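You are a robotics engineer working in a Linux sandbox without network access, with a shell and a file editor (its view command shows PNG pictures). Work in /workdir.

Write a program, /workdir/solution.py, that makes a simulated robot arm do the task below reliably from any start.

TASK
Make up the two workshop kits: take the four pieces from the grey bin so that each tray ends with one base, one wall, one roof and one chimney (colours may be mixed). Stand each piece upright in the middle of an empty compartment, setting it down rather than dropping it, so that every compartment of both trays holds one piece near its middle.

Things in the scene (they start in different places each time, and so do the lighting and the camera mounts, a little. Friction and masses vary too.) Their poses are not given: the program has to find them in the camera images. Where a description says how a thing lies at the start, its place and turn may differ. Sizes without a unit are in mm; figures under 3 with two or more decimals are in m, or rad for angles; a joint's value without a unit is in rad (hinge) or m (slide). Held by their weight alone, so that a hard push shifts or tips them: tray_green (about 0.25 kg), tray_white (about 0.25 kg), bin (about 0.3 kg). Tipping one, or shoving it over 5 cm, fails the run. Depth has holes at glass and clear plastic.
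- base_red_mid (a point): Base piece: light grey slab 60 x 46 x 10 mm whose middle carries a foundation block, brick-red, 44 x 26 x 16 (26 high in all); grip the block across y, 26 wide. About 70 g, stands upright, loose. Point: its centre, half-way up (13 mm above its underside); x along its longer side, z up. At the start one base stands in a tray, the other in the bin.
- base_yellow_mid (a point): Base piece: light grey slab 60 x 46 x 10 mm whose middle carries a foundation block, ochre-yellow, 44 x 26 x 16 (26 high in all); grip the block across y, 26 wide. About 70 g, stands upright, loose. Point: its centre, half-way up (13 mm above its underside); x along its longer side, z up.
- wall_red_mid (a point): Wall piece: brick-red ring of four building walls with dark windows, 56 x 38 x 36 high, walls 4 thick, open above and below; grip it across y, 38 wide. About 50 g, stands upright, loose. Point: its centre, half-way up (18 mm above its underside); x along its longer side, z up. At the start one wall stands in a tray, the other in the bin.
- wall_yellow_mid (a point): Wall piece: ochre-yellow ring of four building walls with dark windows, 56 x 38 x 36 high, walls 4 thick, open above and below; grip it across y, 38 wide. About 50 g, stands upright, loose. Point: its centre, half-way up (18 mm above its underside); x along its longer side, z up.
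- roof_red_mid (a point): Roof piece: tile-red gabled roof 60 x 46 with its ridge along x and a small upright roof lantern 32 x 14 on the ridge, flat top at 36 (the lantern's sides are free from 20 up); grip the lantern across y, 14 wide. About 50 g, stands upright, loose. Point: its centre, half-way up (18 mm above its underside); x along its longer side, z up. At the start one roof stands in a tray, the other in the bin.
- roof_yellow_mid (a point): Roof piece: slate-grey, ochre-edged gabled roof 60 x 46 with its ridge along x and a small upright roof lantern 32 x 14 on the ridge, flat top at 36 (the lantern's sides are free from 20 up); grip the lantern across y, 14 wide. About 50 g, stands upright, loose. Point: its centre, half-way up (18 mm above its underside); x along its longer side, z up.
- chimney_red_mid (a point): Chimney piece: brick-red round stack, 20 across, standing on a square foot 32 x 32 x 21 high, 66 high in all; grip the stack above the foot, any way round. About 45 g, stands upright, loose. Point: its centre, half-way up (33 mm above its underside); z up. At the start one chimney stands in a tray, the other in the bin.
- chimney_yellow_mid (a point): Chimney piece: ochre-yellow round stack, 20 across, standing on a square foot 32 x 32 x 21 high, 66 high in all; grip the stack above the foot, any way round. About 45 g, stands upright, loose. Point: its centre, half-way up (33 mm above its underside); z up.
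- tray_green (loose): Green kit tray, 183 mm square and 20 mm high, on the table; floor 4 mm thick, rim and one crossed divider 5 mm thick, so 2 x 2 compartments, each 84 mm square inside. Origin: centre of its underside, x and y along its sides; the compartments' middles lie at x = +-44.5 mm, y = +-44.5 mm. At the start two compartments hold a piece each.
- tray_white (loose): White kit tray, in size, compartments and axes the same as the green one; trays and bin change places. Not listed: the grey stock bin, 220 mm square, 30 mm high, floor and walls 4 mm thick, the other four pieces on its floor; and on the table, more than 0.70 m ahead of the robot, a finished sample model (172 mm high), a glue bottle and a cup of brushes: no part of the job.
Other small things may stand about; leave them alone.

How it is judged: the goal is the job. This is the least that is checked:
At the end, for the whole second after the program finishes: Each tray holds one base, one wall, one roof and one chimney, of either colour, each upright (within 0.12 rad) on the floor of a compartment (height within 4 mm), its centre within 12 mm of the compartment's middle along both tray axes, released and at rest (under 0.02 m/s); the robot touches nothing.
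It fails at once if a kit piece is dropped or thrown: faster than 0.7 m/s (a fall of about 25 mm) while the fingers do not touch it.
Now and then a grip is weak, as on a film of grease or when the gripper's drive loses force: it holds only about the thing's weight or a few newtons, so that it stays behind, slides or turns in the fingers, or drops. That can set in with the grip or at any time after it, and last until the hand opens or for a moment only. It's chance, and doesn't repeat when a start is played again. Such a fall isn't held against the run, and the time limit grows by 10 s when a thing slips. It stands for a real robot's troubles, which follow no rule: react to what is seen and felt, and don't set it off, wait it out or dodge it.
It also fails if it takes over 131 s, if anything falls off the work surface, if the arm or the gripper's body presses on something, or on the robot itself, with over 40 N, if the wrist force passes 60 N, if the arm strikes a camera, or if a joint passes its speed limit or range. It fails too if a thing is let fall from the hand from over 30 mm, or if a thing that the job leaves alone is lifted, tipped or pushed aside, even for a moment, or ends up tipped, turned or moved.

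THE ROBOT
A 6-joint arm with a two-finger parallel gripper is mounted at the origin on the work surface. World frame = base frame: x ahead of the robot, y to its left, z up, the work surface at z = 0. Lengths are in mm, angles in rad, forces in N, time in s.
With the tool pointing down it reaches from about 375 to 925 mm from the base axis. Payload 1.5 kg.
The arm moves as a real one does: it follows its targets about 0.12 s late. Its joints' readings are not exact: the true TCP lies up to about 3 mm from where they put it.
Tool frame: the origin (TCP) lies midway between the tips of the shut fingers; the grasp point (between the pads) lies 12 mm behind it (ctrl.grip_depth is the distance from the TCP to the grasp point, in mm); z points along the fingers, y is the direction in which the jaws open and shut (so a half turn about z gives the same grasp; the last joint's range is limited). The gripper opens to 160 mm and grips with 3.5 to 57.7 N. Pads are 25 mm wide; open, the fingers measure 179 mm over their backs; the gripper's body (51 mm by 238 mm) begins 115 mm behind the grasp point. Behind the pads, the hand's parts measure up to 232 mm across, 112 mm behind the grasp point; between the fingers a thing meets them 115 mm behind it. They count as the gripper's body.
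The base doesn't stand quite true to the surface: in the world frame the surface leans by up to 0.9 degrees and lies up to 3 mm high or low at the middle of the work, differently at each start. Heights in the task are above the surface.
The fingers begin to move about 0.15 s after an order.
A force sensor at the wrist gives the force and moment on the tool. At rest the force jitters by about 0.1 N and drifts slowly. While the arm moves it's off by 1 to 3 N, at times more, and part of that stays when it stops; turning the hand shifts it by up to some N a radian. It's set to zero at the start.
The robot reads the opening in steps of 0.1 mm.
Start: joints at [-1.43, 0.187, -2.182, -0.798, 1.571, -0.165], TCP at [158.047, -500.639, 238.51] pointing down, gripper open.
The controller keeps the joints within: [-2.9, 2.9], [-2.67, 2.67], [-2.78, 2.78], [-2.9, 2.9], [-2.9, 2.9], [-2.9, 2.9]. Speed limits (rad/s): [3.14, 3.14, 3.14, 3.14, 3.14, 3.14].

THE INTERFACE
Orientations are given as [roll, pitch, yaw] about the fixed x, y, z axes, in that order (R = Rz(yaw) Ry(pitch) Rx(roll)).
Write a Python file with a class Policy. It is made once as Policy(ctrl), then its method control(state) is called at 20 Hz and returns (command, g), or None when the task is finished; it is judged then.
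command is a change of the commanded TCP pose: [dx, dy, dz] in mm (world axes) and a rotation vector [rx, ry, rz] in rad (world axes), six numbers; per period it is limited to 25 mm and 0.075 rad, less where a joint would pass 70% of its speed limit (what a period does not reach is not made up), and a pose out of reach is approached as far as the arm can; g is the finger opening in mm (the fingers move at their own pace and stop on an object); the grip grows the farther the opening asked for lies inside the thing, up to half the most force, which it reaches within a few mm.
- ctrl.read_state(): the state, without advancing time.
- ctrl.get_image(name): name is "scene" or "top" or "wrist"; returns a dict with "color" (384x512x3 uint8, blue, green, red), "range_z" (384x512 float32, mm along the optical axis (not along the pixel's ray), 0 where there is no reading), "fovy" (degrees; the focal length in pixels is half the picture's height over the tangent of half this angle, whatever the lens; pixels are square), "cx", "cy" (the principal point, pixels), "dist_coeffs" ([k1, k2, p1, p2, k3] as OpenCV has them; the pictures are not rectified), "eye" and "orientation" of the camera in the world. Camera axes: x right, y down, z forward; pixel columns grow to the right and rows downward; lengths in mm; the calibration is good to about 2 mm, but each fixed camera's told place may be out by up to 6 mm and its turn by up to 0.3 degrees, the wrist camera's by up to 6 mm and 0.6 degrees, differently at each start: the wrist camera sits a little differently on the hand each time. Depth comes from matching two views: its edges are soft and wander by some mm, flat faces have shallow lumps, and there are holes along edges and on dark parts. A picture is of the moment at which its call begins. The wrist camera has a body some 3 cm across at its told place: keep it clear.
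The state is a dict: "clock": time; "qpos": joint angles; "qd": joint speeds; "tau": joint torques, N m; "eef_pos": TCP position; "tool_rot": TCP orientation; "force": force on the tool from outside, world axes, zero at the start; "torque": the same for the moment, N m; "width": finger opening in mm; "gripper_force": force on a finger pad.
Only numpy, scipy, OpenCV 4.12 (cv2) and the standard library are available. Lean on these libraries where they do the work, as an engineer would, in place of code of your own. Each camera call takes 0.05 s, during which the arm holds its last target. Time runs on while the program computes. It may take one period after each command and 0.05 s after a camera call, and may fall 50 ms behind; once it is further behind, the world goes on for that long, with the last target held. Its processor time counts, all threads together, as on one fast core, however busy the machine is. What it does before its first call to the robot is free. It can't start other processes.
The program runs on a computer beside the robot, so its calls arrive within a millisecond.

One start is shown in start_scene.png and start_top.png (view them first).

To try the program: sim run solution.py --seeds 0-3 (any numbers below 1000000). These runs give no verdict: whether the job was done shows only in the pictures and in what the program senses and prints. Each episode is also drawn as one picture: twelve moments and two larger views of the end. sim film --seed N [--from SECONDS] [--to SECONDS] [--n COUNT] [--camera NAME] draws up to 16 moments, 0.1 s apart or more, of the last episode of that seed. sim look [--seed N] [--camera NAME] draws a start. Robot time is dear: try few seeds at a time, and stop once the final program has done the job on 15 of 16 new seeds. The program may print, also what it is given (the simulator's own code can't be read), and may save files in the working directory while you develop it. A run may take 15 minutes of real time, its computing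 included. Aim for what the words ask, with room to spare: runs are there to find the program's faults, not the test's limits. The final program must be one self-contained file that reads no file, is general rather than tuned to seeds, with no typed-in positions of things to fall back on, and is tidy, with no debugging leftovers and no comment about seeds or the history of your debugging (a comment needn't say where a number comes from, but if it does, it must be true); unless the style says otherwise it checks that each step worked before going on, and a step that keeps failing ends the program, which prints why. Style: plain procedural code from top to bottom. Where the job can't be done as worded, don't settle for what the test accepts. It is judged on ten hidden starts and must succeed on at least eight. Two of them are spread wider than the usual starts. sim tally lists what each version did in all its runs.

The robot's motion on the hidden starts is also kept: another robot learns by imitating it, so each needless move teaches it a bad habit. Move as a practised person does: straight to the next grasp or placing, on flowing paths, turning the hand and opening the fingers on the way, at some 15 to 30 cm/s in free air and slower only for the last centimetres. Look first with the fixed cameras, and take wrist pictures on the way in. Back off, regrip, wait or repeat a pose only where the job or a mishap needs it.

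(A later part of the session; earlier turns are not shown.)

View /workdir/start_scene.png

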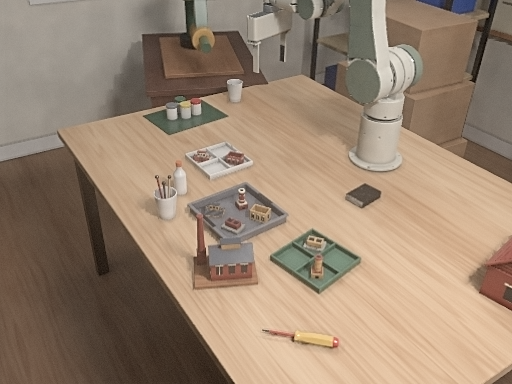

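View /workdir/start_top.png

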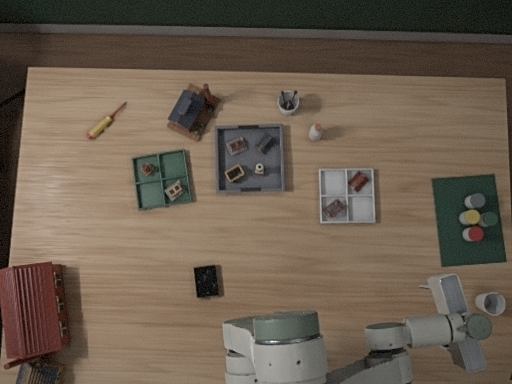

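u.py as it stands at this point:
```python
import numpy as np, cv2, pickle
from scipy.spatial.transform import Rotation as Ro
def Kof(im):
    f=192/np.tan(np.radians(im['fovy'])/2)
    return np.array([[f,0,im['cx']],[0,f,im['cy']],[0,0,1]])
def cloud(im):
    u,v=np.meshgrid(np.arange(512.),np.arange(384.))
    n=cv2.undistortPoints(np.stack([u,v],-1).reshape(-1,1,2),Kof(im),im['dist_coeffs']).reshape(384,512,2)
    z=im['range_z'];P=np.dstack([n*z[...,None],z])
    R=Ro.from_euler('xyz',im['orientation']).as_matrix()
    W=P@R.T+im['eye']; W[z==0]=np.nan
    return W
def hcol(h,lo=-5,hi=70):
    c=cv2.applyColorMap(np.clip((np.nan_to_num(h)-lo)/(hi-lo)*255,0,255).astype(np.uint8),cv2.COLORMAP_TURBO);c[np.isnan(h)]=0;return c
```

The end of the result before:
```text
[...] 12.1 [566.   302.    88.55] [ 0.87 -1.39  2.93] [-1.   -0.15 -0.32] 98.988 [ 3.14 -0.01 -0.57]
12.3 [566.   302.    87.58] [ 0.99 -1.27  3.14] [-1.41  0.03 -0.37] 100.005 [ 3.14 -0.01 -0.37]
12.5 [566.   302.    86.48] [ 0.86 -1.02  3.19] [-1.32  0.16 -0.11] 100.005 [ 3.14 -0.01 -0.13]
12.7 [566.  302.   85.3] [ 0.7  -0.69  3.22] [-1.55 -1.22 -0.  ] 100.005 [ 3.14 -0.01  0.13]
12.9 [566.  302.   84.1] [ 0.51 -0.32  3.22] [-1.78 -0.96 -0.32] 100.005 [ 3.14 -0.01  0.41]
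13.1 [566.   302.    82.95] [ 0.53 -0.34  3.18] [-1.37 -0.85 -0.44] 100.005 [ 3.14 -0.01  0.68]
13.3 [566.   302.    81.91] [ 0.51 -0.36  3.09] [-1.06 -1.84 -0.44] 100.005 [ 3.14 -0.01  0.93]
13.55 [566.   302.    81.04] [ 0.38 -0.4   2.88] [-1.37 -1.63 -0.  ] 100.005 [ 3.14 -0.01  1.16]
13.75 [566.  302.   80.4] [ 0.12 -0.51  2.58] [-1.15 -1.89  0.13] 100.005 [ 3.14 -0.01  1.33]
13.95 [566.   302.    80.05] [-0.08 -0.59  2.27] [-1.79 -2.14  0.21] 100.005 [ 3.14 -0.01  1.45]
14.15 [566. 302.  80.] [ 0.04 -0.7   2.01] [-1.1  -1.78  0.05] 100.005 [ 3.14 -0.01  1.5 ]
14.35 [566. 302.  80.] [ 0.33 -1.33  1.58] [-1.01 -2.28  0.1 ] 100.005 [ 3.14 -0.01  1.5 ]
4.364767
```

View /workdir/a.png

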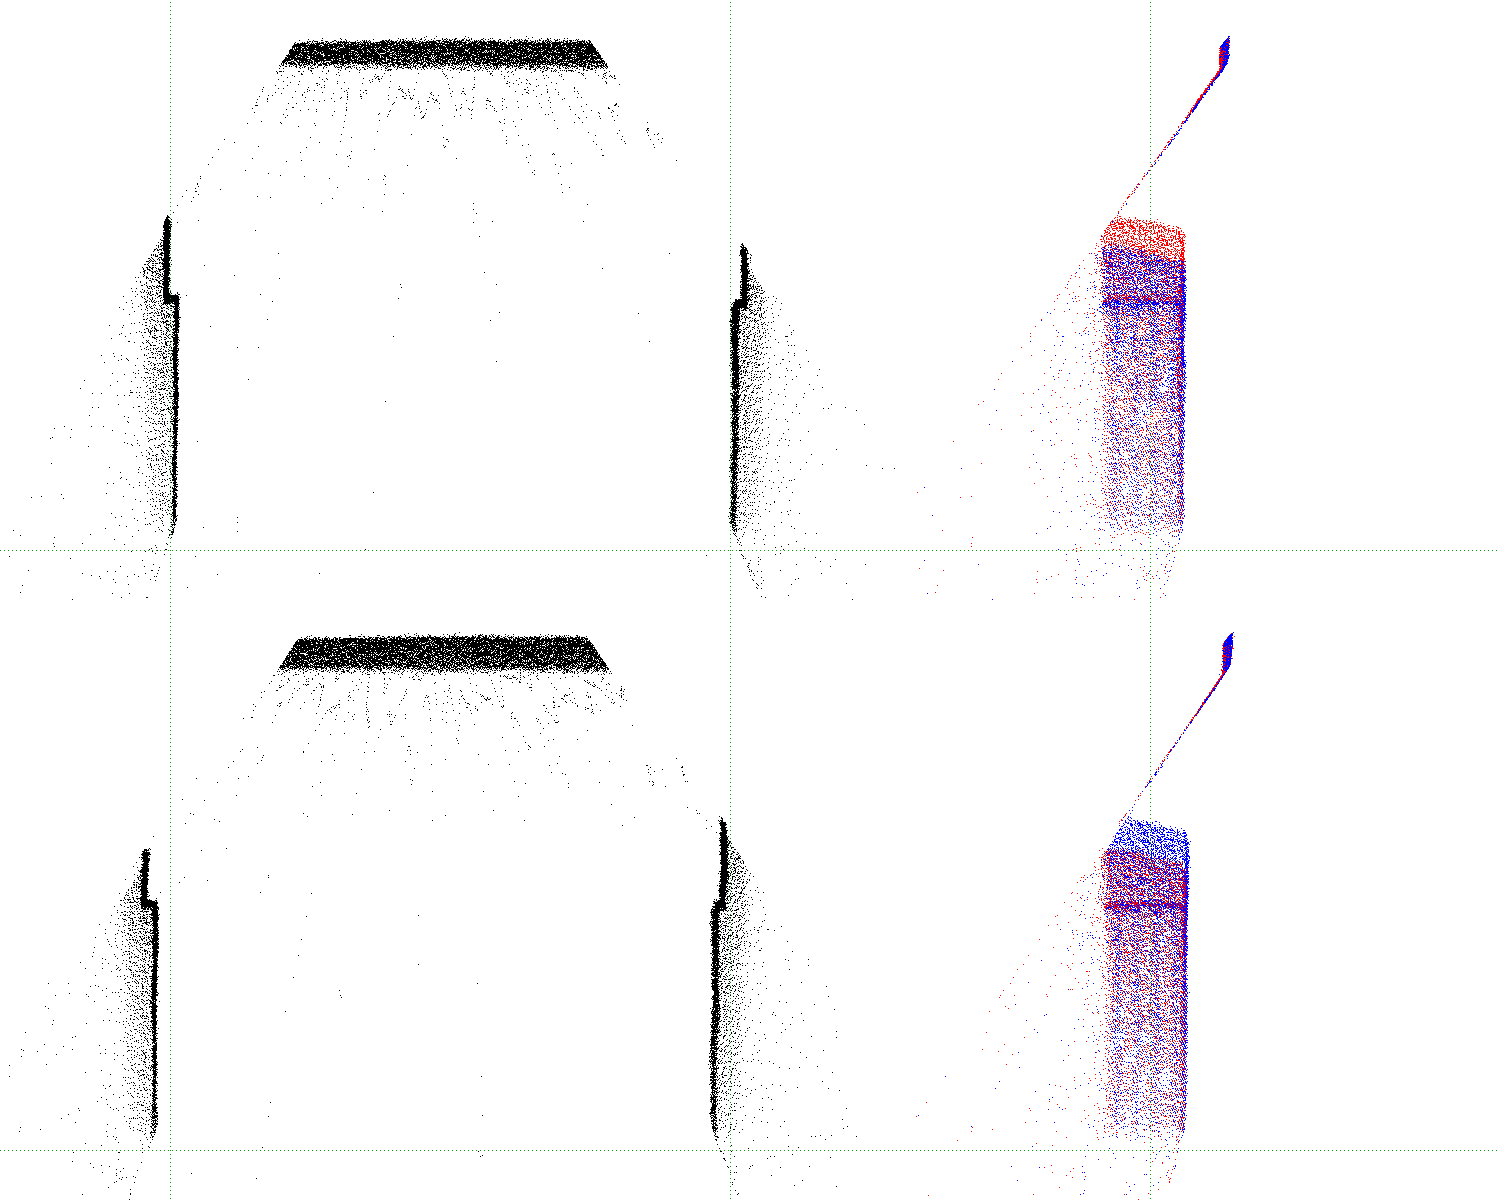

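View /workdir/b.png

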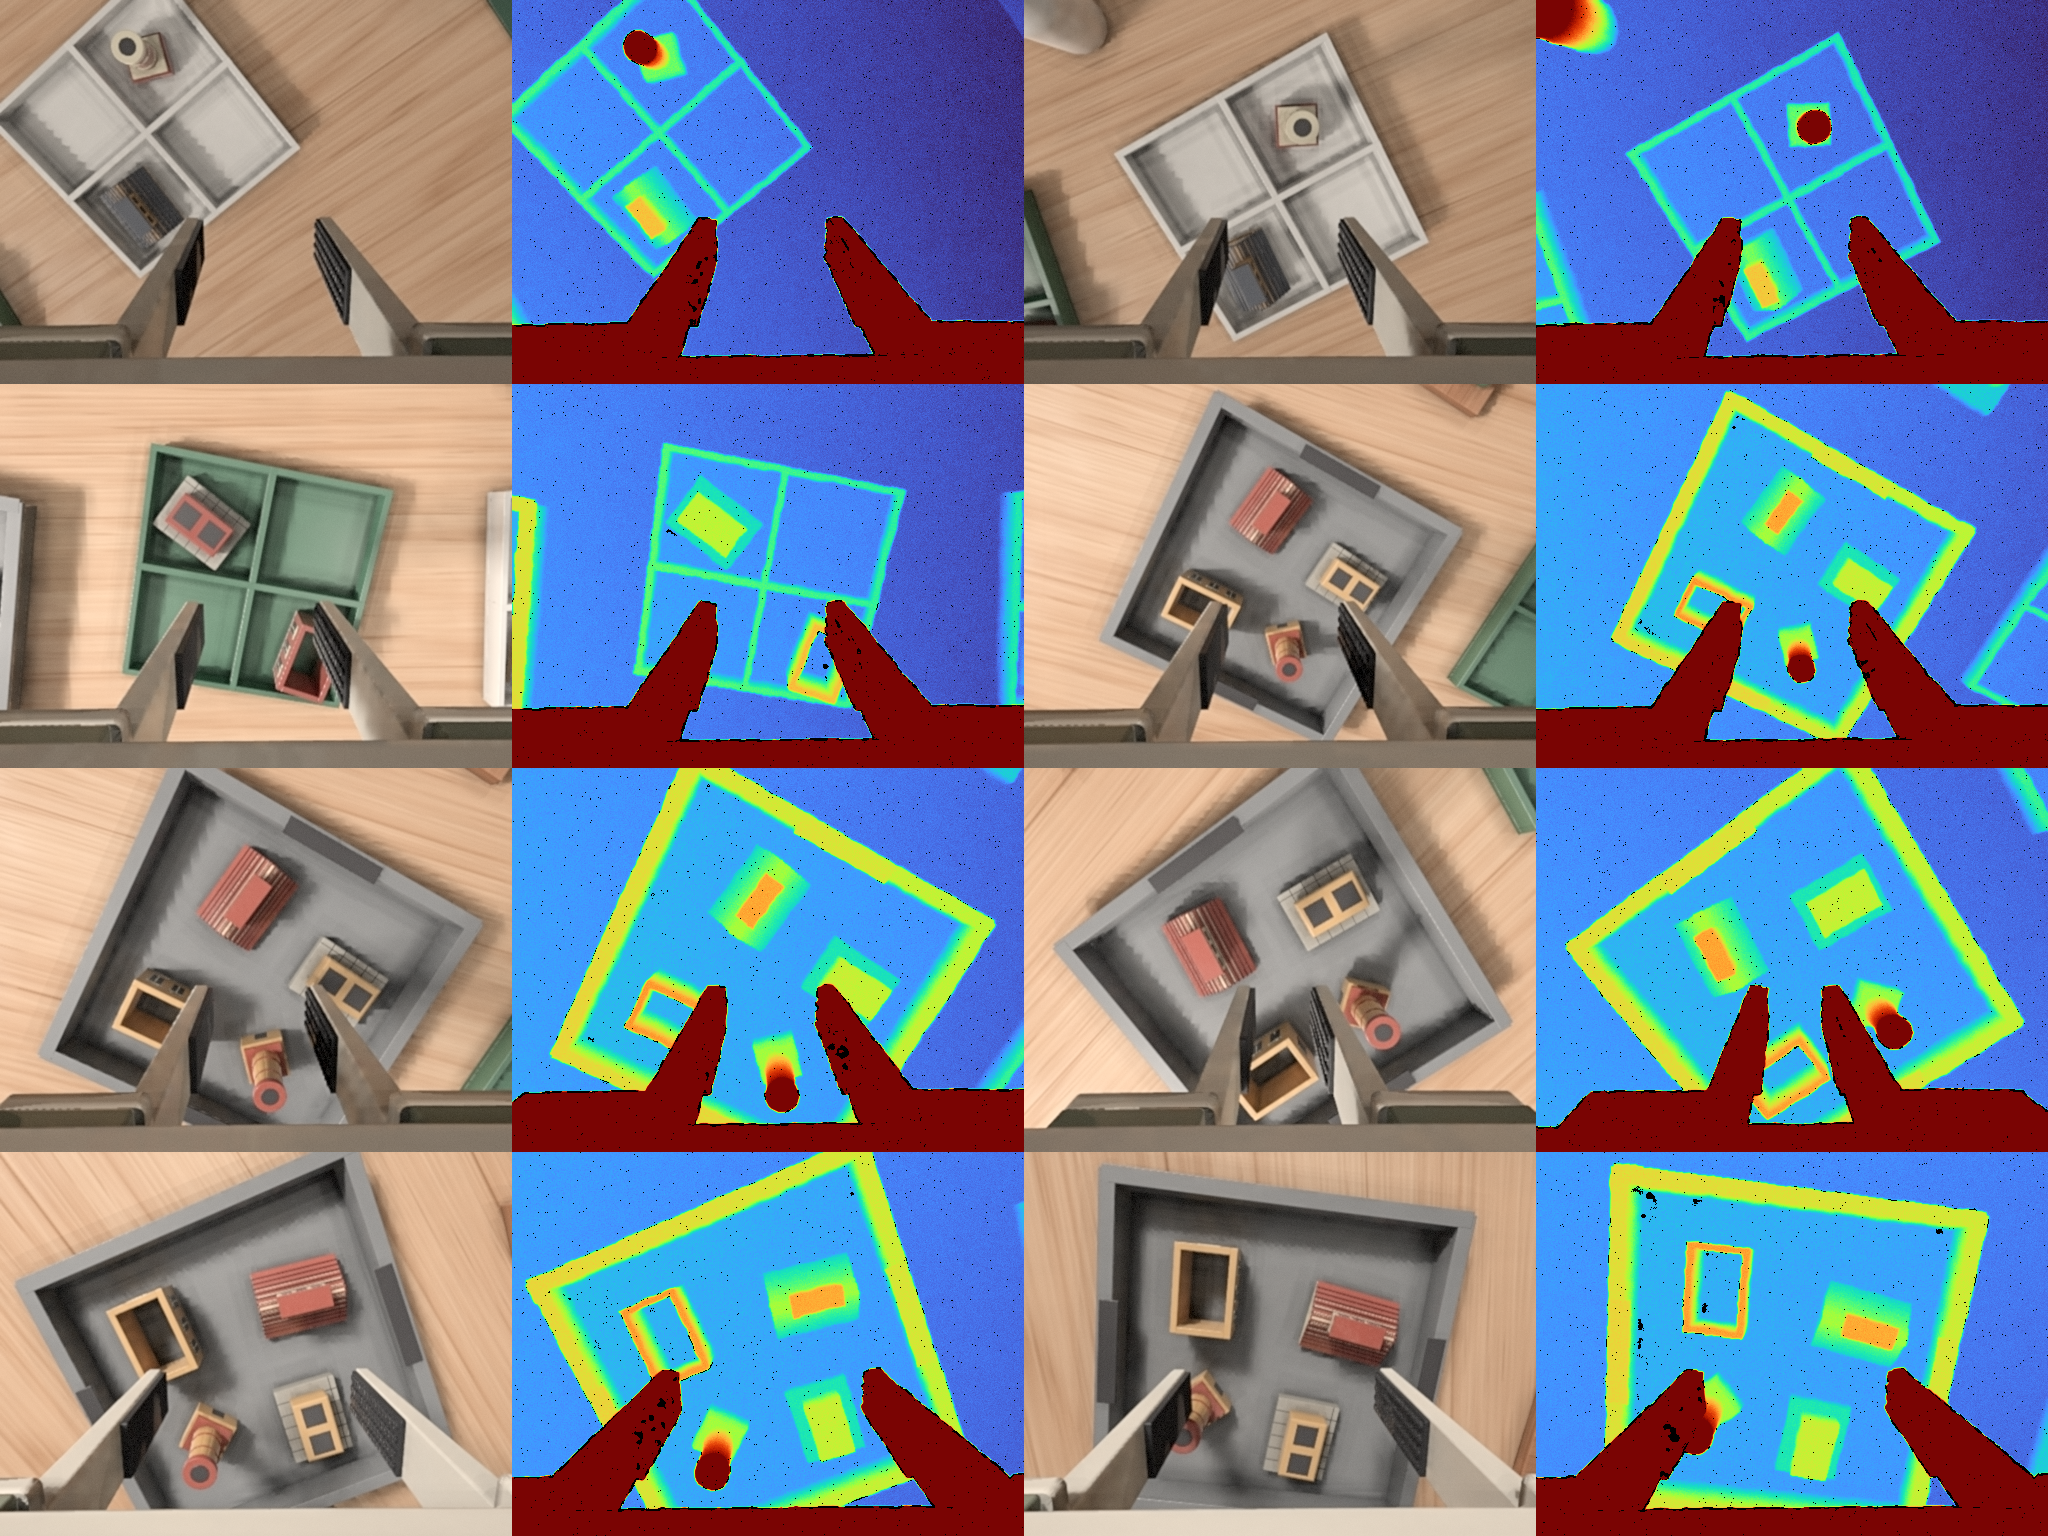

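```bash
cd /workdir; cat > v5.py <<'E'
from u import *
from scipy.optimize import least_squares
np.set_printoptions(precision=2,suppress=True,linewidth=200)
log,ims=pickle.load(open('d/p2.pkl','rb'))
def sec(P,c,yaw,half,zmax=80,s=5):
    Q=Ro.from_euler('z',-yaw).apply(P-c); Q=Q[(abs(Q[:,0])<half)&(abs(Q[:,1])<half)&(Q[:,2]<zmax)]
    out=[]
    for a in(0,1):
        I=np.full((420,500,3),255,np.uint8)
        I[np.arange(400,0,-50)]=200;I[:,np.arange(0,500,50)]=200
        u=(250+Q[:,a]*s).astype(int);v=(400-Q[:,2]*s).astype(int);m=(u>=0)&(u<500)&(v>=0)&(v<420);I[v[m],u[m]]=0;out.append(I)
    return np.vstack(out)
st,im=ims[11];W=cloud(im)
F=W[220:240,250:300].reshape(-1,3);F=np.vstack([F,W[80:100,250:380].reshape(-1,3),W[150:200,150:165].reshape(-1,3)]);F=F[np.isfinite(F[:,0])]
F=F[abs(F[:,2]-np.median(F[:,2]))<3]
pl=np.linalg.lstsq(np.c_[F[:,:2],np.ones(len(F))],F[:,2],rcond=None)[0];print(pl*[100,100,1])
W[...,2]-=W[...,:2]@pl[:2]+pl[2]
P=W.reshape(-1,3);P=P[np.isfinite(P[:,0])]
o=[]
for (v,u),top in(((177,333),36),((295,280),26),((138,182),36),((283,163),66)):
    c=W[v-3:v+3,u-3:u+3].reshape(-1,3);c=np.nanmedian(c,0)
    T=P[(np.linalg.norm(P[:,:2]-c[:2],axis=1)<42)&(abs(P[:,2]-top)<2)]
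    r=cv2.minAreaRect(T[:,:2].astype(np.float32));print(r,np.median(T[:,2]))
    o.append(sec(P,[*r[0],0],np.radians(r[2]),38))
cv2.imwrite('a.png',np.hstack(o))
st,im=ims[5];W=cloud(im);W[...,2]-=W[...,:2]@pl[:2]+pl[2];P=W.reshape(-1,3);P=P[np.isfinite(P[:,0])]
T=P[(abs(P[:,2]-26)<1.5)&(np.linalg.norm(P[:,:2]-[566,302],axis=1)<175)]
r=cv2.minAreaRect(T[:,:2].astype(np.float32));print(r)
Q=Ro.from_euler('z',-np.radians(r[2])).apply(P-[*r[0],0])
for ax in (0,1):
  for lo,hi in((0,20),(50,80)):
    m=(abs(Q[:,1-ax])>lo)&(abs(Q[:,1-ax])<hi)&(Q[:,2]<40)
    for sg in(1,-1): print([round(float(np.median(Q[m&(abs(sg*Q[:,ax]-d)<1),2])),1) for d in range(98,126,2)])
# finger section
st,im=ims[7];Rt=Ro.from_euler('xyz',st['tool_rot']);P=Rt.inv().apply((cloud(im)-st['eef_pos']).reshape(-1,3));P=P[P[:,2]<5]
for z in range(-120,0,10):
    m=(abs(P[:,2]-z)<2)&(P[:,0]>7)&(P[:,1]>0)
    if m.any():print(z,np.percentile(P[m,1],[1,99])-st['width']/2-1.5,np.median(P[m,0]))
# kinematics
q=np.array([s['qpos'] for s,_ in log]);p=np.array([s['eef_pos'] for s,_ in log])
A=[];
a2=q[:,1];a3=q[:,1]-q[:,2]
rad=p[:,0]*np.cos(q[:,0])+p[:,1]*np.sin(q[:,0]);lat=-p[:,0]*np.sin(q[:,0])+p[:,1]*np.cos(q[:,0])
print(lat.mean(),lat.std())
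print(np.linalg.lstsq(np.c_[np.sin(a2),np.sin(a3),np.ones(len(q))],rad,rcond=None)[:2],np.linalg.lstsq(np.c_[np.cos(a2),np.cos(a3),np.ones(len(q))],p[:,2],rcond=None)[:2]);print(q[::40])
E
python3 v5.py 2>&1 | grep -v -i -e warn -e ret
```

View /workdir/a.png

```text
[-1.1   0.85 15.18]
((623.662109375, 313.8651123046875), (24.362266540527344, 53.10894012451172), 47.265525817871094) 35.83541139025478
((578.0361938476562, 235.31341552734375), (44.90862274169922, 26.460376739501953), 75.0675048828125) 25.893804936088806
((522.3133544921875, 352.2362060546875), (55.35750961303711, 37.943260192871094), 79.51457977294922) 35.569186105915215
((510.5966491699219, 284.7403564453125), (49.865665435791016, 15.39531135559082), 82.56607818603516) 65.8324215171641
((533.9022216796875, 280.33624267578125), (276.5019226074219, 268.4362487792969), 79.1445083618164)
[0.7, 0.7, 0.7, 0.4, 0.6, 0.7, 0.8, 0.6, 0.6, 0.7, 0.8, 0.9, 0.8, 0.9]
[23.4, 11.6, 7.2, 3.1, 23.1, -2.3, -5.3, -5.5, -5.7, -5.3, -5.1, -5.6, -5.6, -5.6]
[0.7, 0.6, 0.7, 0.8, 0.6, 0.8, 0.6, 0.7, 0.8, 0.7, 0.8, 0.9, 0.9, 0.9]
[16.7, 12.6, 9.5, 4.9, 1.6, -2.3, -4.2, -5.3, -5.3, -5.4, -5.6, -5.6, -5.4, -5.5]
[23.6, 21.1, 18.1, 14.6, 12.5, 8.9, 5.7, 3.2, 0.1, -2.4, -4.4, -4.9, -4.8, -4.8]
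[-0.2, -0.0, -0.1, -0.2, -0.3, -0.2, -0.2, -0.2, -0.1, -0.2, -0.2, 0.4, 20.4, 27.9]
[23.3, 20.7, 17.8, 14.7, 10.6, 7.5, 5.3, 2.2, 0.3, -3.1, -5.2, -5.4, -5.5, -5.2]
[1.2, 0.8, 0.4, 0.1, -0.2, -0.3, -0.1, -0.2, -0.1, -0.0, -0.1, -0.1, 0.9, 18.8]
-120 [-17.65  30.23] 17.009588386446413
-110 [ 2.73 28.7 ] 9.633244122375753
-100 [ 2.68 11.27] 9.412083058457549
-90 [ 2.69 11.51] 9.397506419153734
-80 [ 2.69 11.19] 9.308941449650805
-70 [ 0.64 10.23] 9.110385780191926
-60 [ 0.17 10.83] 9.248129261167227
-50 [0.48 9.62] 9.25424167343837
-40 [0.23 8.86] 9.160078338688242
-30 [0.33 9.86] 9.182859577914547
-20 [0.54 8.94] 8.739458683935776
-10 [0.2  8.86] 8.706840812134988
86.08346685492447 0.6436840583868629
(array([423.26, 332.28, 206.95]), array([85.19])) (array([417.87, 330.27,  64.25]), array([52.16]))
[[-1.43  0.19 -2.18 -0.79  1.57 -0.17]
 [-0.71  0.56 -2.07 -1.06  1.57 -0.18]
 [-0.4   0.6  -2.1  -1.13  1.57 -0.19]
 [-0.04  0.56 -2.13 -1.13  1.57 -0.1 ]
 [ 0.35  0.58 -1.93 -0.95  1.57  0.05]
 [ 0.35  0.7  -1.95 -1.09  1.57  0.65]
 [ 0.36  0.71 -1.95 -1.09  1.57  0.49]]
```

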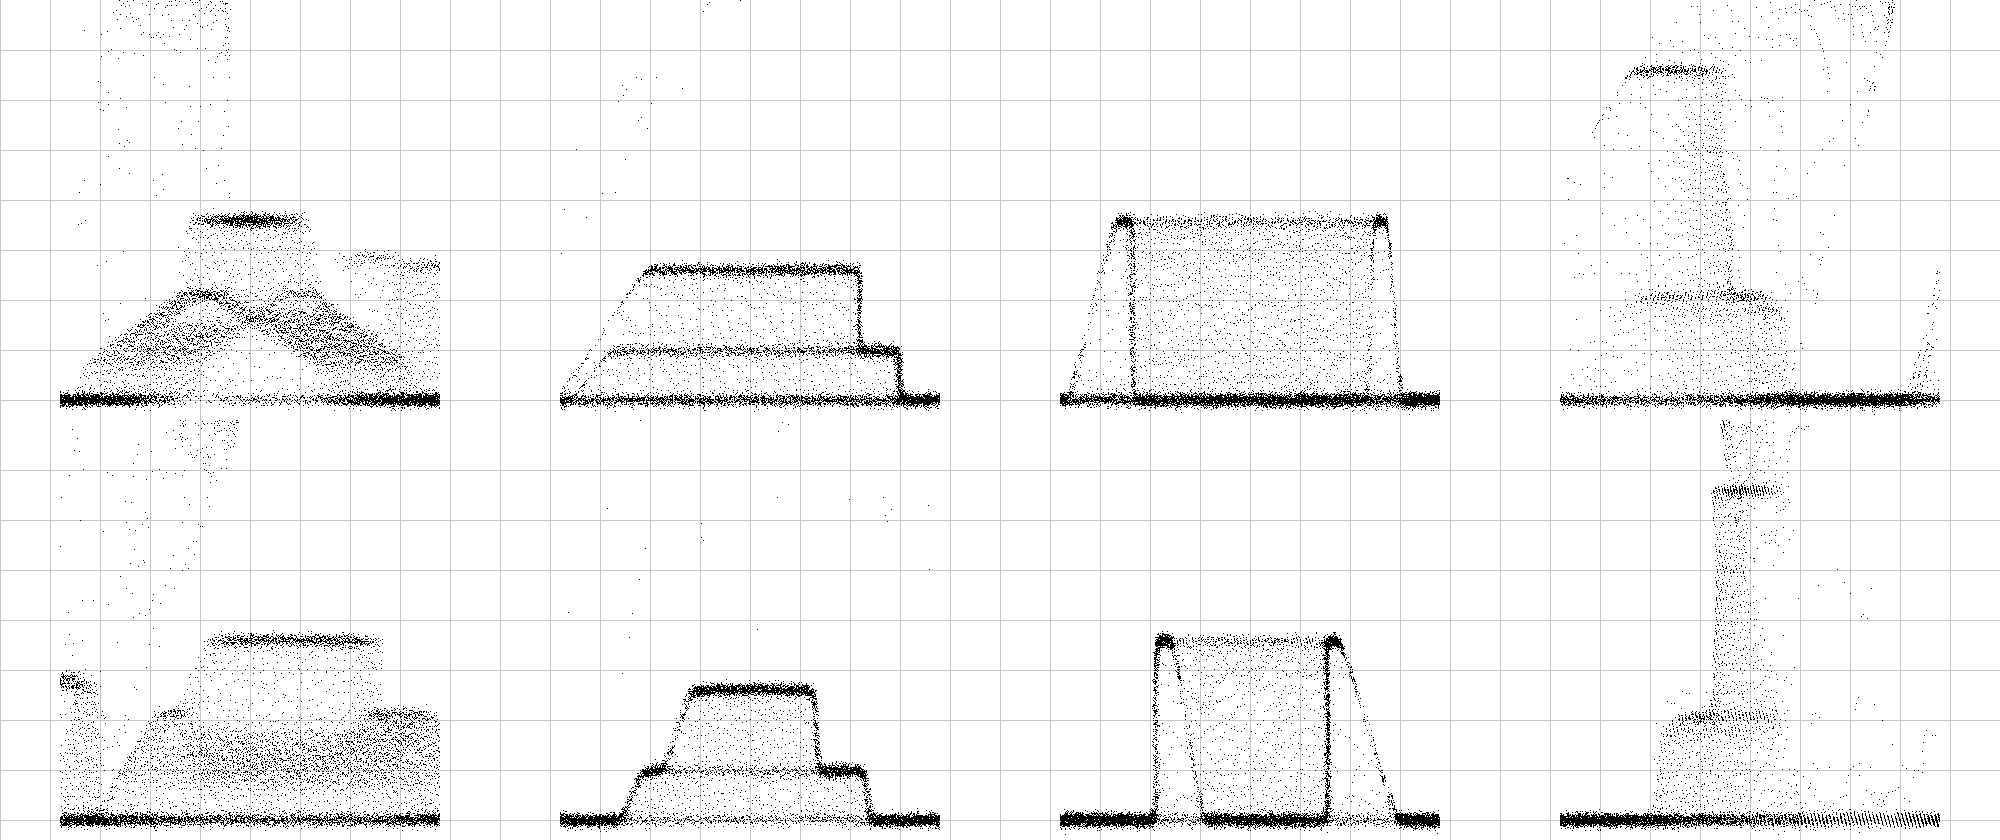

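```bash
cd /workdir; cat >> u.py <<'E'
_cloud=cloud
def cloud(im,thr=6):
    W=_cloud(im)
    z=im['range_z']
    if im['fovy']>50: W[cv2.morphologyEx(z,cv2.MORPH_GRADIENT,np.ones((3,3),np.uint8))>thr]=np.nan
    return W
E
sed -i 's/<42)&(abs(P\[:,2\]-top)<2)/<(40 if top==36 and u<200 else 36))\&(abs(P[:,2]-top)<1.5)/; s/abs(P\[:,2\]-26)<1.5)&/abs(P[:,2]-26)<1.5)\&(P[:,1]>100)\&/' v5.py
python3 v5.py 2>&1 | grep -v -i -e warn -e ret | head -14
```

View /workdir/a.png

```text
[-1.09  0.84 15.13]
((617.17041015625, 319.6607360839844), (13.146177291870117, 33.76272964477539), 69.65625762939453) 35.881259661422874
((577.5341186523438, 236.27960205078125), (43.648677825927734, 25.105005264282227), 74.13007354736328) 25.940999151453717
((522.758544921875, 352.3724060058594), (54.192996978759766, 37.39220428466797), 79.10831451416016) 35.713807330088386
((510.4488525390625, 269.00390625), (19.574623107910156, 9.118474960327148), 58.653472900390625) 65.85891799094576
((555.92138671875, 298.4654541015625), (229.2847442626953, 229.9199676513672), 79.00868225097656)
[1.0, 0.9, 0.8, 1.0, 26.9, 27.9, 27.9, 28.0, 27.7, nan, nan, nan, nan, -2.2]
[-1.3, -1.1, -1.1, -0.9, 19.3, 25.6, 25.8, 25.6, 25.4, nan, nan, nan, nan, nan]
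[0.9, 1.0, 1.1, 1.2, 27.6, 27.8, 28.0, 28.1, 27.8, nan, nan, nan, nan, -2.2]
[-1.0, -0.9, -1.1, -0.2, 15.2, 25.6, 25.7, 25.7, 25.4, nan, nan, nan, nan, nan]
[-0.3, -0.4, 0.4, 26.8, 8.1, 27.9, 27.9, 28.2, 26.9, nan, nan, nan, nan, nan]
[0.1, -0.0, -0.1, 28.3, 28.6, 28.4, 28.6, 28.3, 27.4, nan, nan, nan, -3.9, -3.9]
[-0.3, -0.4, -0.6, 0.1, 13.7, 25.7, 26.4, 26.2, 26.1, nan, nan, nan, nan, nan]
[0.3, 0.2, 0.2, 0.2, 26.6, 27.3, 27.4, 27.1, 27.0, nan, nan, nan, -3.6, -3.8]
```

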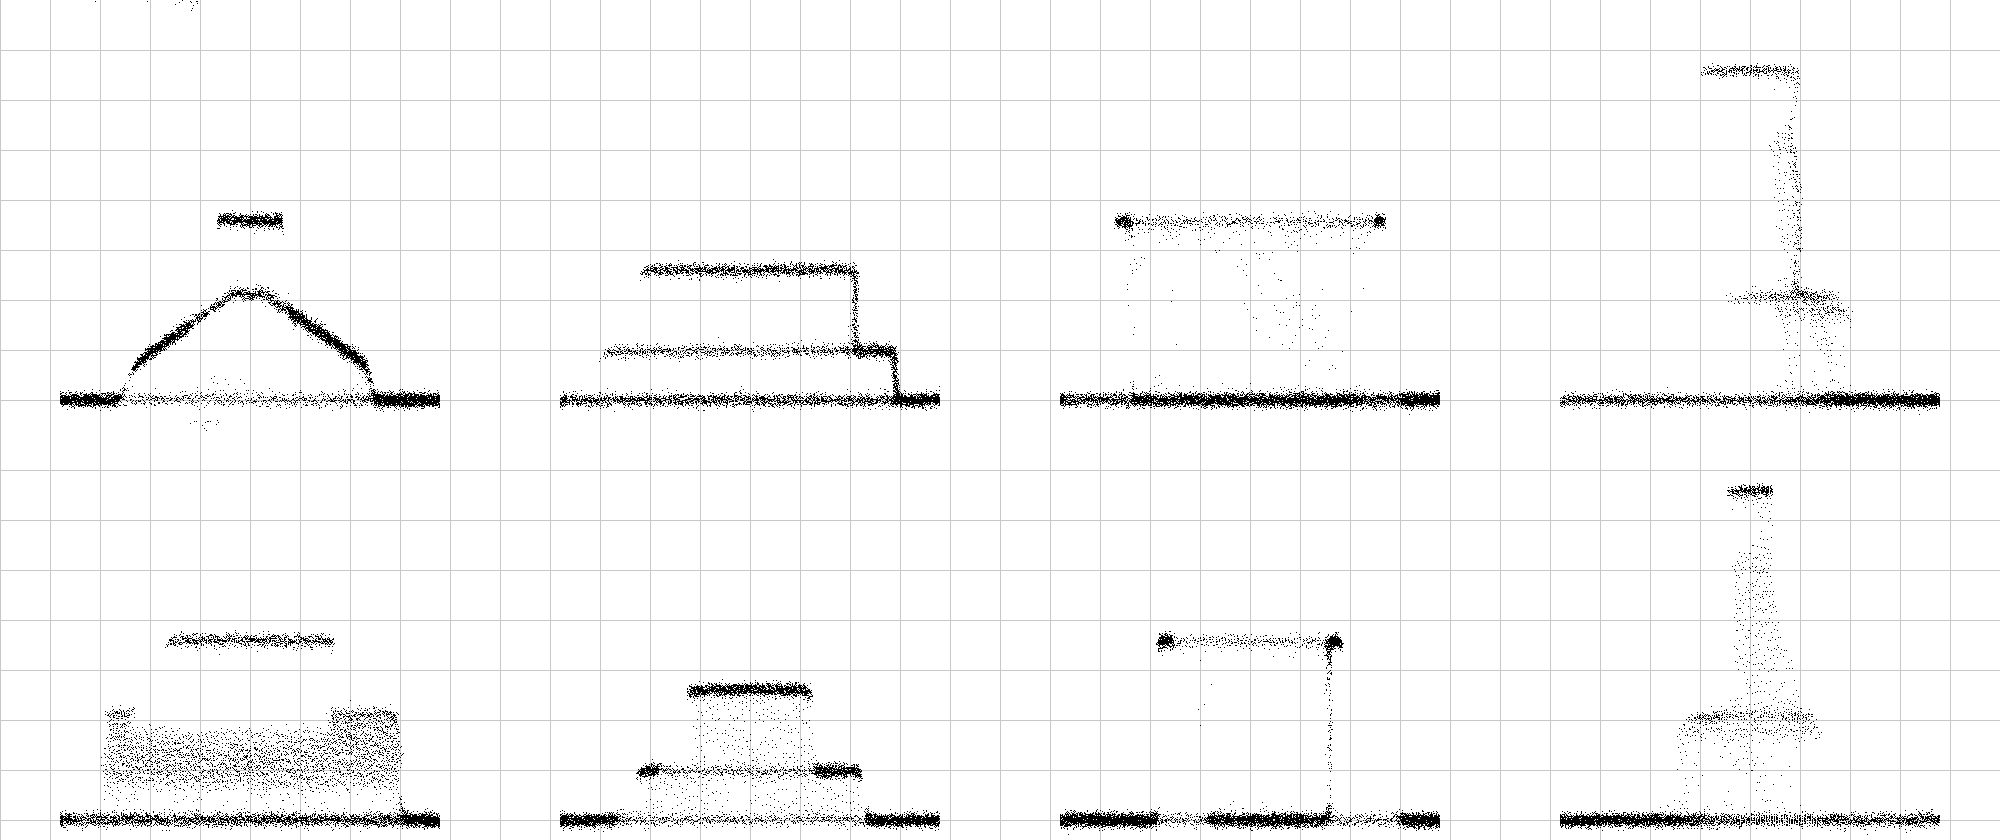

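```bash
cd /workdir; cat > probe3.py <<'E'
import numpy as np, pickle, os
from scipy.spatial.transform import Rotation as Ro
def script(c):
    for i in range(6): yield np.zeros(6),160
    st=c.read_state(); p=st['eef_pos'].copy(); R=Ro.from_euler('xyz',st['tool_rot'])
    log=[];ims=[(st,c.get_image('wrist'))]
    def go(tgt,rpy,g,T):
        nonlocal p,R
        R1=Ro.from_euler('xyz',rpy); d=np.r_[tgt-p,(R1*R.inv()).as_rotvec()]; n=int(T*20); s0=0
        for i in range(n+6):
            u=min(1,(i+1)/n); s=u*u*(3-2*u)
            log.append(c.read_state())
            yield d*(s-s0),g
            s0=s
        p=np.array(tgt,float);R=R1
    yield from go((280,-400,20),[np.pi,0,-1],30,1.5)
    f0=c.read_state()['force'][2];T=[]
    ims.append((c.read_state(),c.get_image('wrist')))
    while c.read_state()['force'][2]-f0<4:
        s=c.read_state();T.append((p[2],s['eef_pos'][2],s['force'][2]-f0));p[2]-=.4;yield np.r_[0,0,-.4,0,0,0],30
    for i in range(8):
        s=c.read_state();T.append((p[2],s['eef_pos'][2],s['force'][2]-f0));yield np.zeros(6),30
    print(np.round(T[-16:],2))
    ims.append((c.read_state(),c.get_image('wrist')))
    k=len([f for f in os.listdir('d') if f.startswith('t')])
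    if k==0:
      yield from go((400,-400,150),[np.pi,0,-.8],30,1.2)
      yield from go((400,-400,150),[np.pi,.7,-.8],30,1)
      yield from go((450,-450,150),[np.pi,-.7,-.8],30,1.8)
      yield from go((400,-400,150),[np.pi,-.7,.7],30,2)
    pickle.dump((log,ims,T),open(f'd/t{k}.pkl','wb'))
class Policy:
    def __init__(s,c): s.g=script(c)
    def control(s,st): return next(s.g,None)
E
sim run probe3.py --seeds 1;sim run probe3.py --seeds 5
cat > v6.py <<'E'
from u import *
from scipy.optimize import least_squares
np.set_printoptions(precision=2,suppress=True,linewidth=200)
def tp(st,w):
    Rt=Ro.from_euler('xyz',st['tool_rot']);P=Rt.inv().apply((cloud(w)-st['eef_pos']).reshape(-1,3));return P[np.isfinite(P[:,0])]
def feat(P):
    o=[]
    for s in(1,-1):
        F=P[(s*P[:,1]>60)&(P[:,2]<10)&(P[:,2]>-100)]
        m=(F[:,2]>-45)&(F[:,2]<-12)
        y=np.median(F[m,1]);out=s*(F[:,1]-y)
        ym=np.median(F[(F[:,2]>-62)&(F[:,2]<-45),1]);o2=s*(F[:,1]-ym)
        st=(o2>.8)&(o2<2)&(abs(F[:,2]+70)<12)&(abs(F[:,0])<6)
        o+=[y,np.median(F[m&(out>2),0]),(m&(out>2)).sum(),np.median(F[st,2]),st.sum(),np.percentile(F[:,2],99.8)]
    return np.array(o)
for k in range(12):
    st,im=pickle.load(open(f'd/s{k}.pkl','rb'));print(k,feat(tp(st,im['wrist'])))
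for k in (0,1):
    log,ims,T=pickle.load(open(f'd/t{k}.pkl','rb'))
    print(feat(tp(*ims[0])))
    P=tp(*ims[2]);P=P[(P[:,0]>20)&(P[:,0]<60)&(abs(P[:,1])<60)&(P[:,2]>-20)];print('table in tool',np.linalg.lstsq(np.c_[P[:,:2],np.ones(len(P))],P[:,2],rcond=None)[0])
log=pickle.load(open('d/t0.pkl','rb'))[0]+[s for s,_ in pickle.load(open('d/p2.pkl','rb'))[0]]
q=np.array([s['qpos'] for s in log]);p=np.array([s['eef_pos'] for s in log]);Z=Ro.from_euler('xyz',[s['tool_rot'] for s in log]).as_matrix()[:,:,2]
def fk(x):
    a2=q[:,1];a3=a2-q[:,2];a4=a3+q[:,3]
    r=x[0]+x[1]*np.sin(a2)+x[2]*np.sin(a3)+x[3]*np.sin(a4);z=x[4]+x[1]*np.cos(a2)+x[2]*np.cos(a3)+x[3]*np.cos(a4)
    c,s=np.cos(q[:,0]),np.sin(q[:,0]);return (np.c_[r*c-x[5]*s,r*s+x[5]*c,z]+x[6]*Z-p).ravel()
r=least_squares(fk,np.ones(7));print(r.x,np.std(r.fun));print(q[30:190:10])
E
python3 v6.py
```

```text
seed 1: ran (13.95 s)
  peaks (forces smoothed over 0.04 s; joint_speed as a share of its limit): {'wrist_N': 15.04, 'joint_speed': 0.7}
  printed:
    [[ 0.8   6.4   0.24]
     [ 0.4   6.    0.45]
     [ 0.    5.6   0.16]
     [-0.4   5.2   0.4 ]
     [-0.8   4.8   0.48]
     [-1.2   4.4   0.51]
     [-1.6   4.    0.64]
     [-2.    3.6   0.37]
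     [-2.4   3.27  4.18]
     [-2.4   3.21  8.48]
     [-2.4   3.17 12.48]
     [-2.4   3.16 14.07]
     [-2.4   3.16 13.52]
     [-2.4   3.16 13.67]
     [-2.4   3.16 13.65]
     [-2.4   3.16 13.6 ]]
seed 1 drawn, picture: /workdir/pics/film_14_1.png
1 run
seed 5: ran (7.95 s)
  peaks (forces smoothed over 0.04 s; joint_speed as a share of its limit): {'wrist_N': 20.14, 'joint_speed': 0.29}
  printed:
    [[ -8.8   -3.16   0.24]
     [ -9.2   -3.56   0.51]
     [ -9.6   -3.96   0.24]
     [-10.    -4.36   0.19]
     [-10.4   -4.76   0.31]
     [-10.8   -5.16   0.03]
     [-11.2   -5.56   0.21]
     [-11.6   -5.89   3.92]
     [-12.    -5.95   8.21]
     [-12.    -6.01  13.52]
     [-12.    -6.04  17.34]
     [-12.    -6.04  18.07]
     [-12.    -6.04  17.96]
     [-12.    -6.05  17.97]
     [-12.    -6.05  18.02]
     [-12.    -6.05  18.12]]
seed 5 drawn, picture: /workdir/pics/film_15_5.png
1 run
0 [ 81.56   9.24 231.   -71.55 176.    -7.71 -78.68   8.81 225.   -72.21 144.    -8.42]
1 [ 75.83  10.17 216.   -74.32 430.    -7.53 -84.61   9.66 231.   -70.35  88.    -7.19]
2 [ 79.92  12.43 216.   -72.32 169.    -9.04 -80.44  12.35 212.   -72.41  54.    -9.51]
3 [ 80.85   7.68 244.   -74.5  445.    -6.02 -79.44   8.62 252.   -68.44 113.    -6.02]
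4 [ 80.07  14.14 198.   -65.37 236.    -2.18 -80.68  13.09 234.   -64.98  97.    -1.61]
5 [ 81.51  15.95 189.   -70.81 296.    -4.26 -79.22  17.02 199.   -67.38 116.    -4.48]
6 [ 77.81  10.71 206.   -74.88 365.    -8.49 -82.25  11.3  249.   -70.44 100.    -7.94]
7 [ 78.4   12.41 195.   -74.32 320.    -9.08 -82.16  11.38 219.   -70.35  93.    -7.4 ]
8 [ 81.56  12.21 200.   -76.28 247.   -10.66 -78.7   11.74 256.   -74.02  93.   -10.87]
9 [ 82.84  12.21 242.   -74.38 284.    -7.36 -78.45  12.18 252.   -69.9   73.    -6.67]
10 [ 82.05   7.14 242.   -76.   470.    -5.05 -78.77   7.73 262.   -65.79  85.    -3.32]
11 [ 76.33   9.2  208.   -70.97 369.    -2.82 -84.77   8.63 265.   -67.08 115.    -3.4 ]
[ 75.84  10.08 238.   -74.08 426.    -7.39 -84.63   9.72 263.   -70.32  93.    -7.25]
table in tool [ 0.03 -0.   -1.87]
[ 81.54  15.98 188.   -70.55 181.    -4.55 -79.26  17.   203.   -67.13 120.    -4.31]
table in tool [0.03 0.01 1.3 ]
[ -0.   420.47 333.94 206.47 339.56  86.33 275.17] 1.069846379713196e-13
[[-1.15  0.8  -2.42 -1.65  1.57 -0.14]
 [-1.14  0.88 -2.4  -1.72  1.57 -0.14]
 [-1.04  0.64 -2.32 -1.4   1.57 -0.14]
 [-0.95  0.47 -2.17 -1.08  1.57 -0.14]
 [-0.94  0.46 -2.14 -1.02  1.57 -0.14]
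 [-0.92  0.57 -1.66 -0.23  1.52 -0.11]
 [-0.91  0.74 -1.31  0.2   1.5  -0.08]
 [-0.91  0.68 -1.43  0.05  1.51 -0.09]
 [-0.93  0.51 -1.93 -0.76  1.55 -0.13]
 [-0.95  0.71 -2.29 -1.85  1.63 -0.14]
 [-0.97  1.   -2.31 -2.41  1.68 -0.13]
 [-0.99  1.   -2.32 -2.42  1.71 -0.18]
 [-1.12  0.94 -2.38 -2.29  2.01 -0.61]
 [-1.24  0.67 -2.35 -1.59  2.24 -1.35]
 [-1.25  0.51 -2.15 -0.87  2.22 -1.92]
 [-1.43  0.19 -2.18 -0.79  1.57 -0.17]]
```

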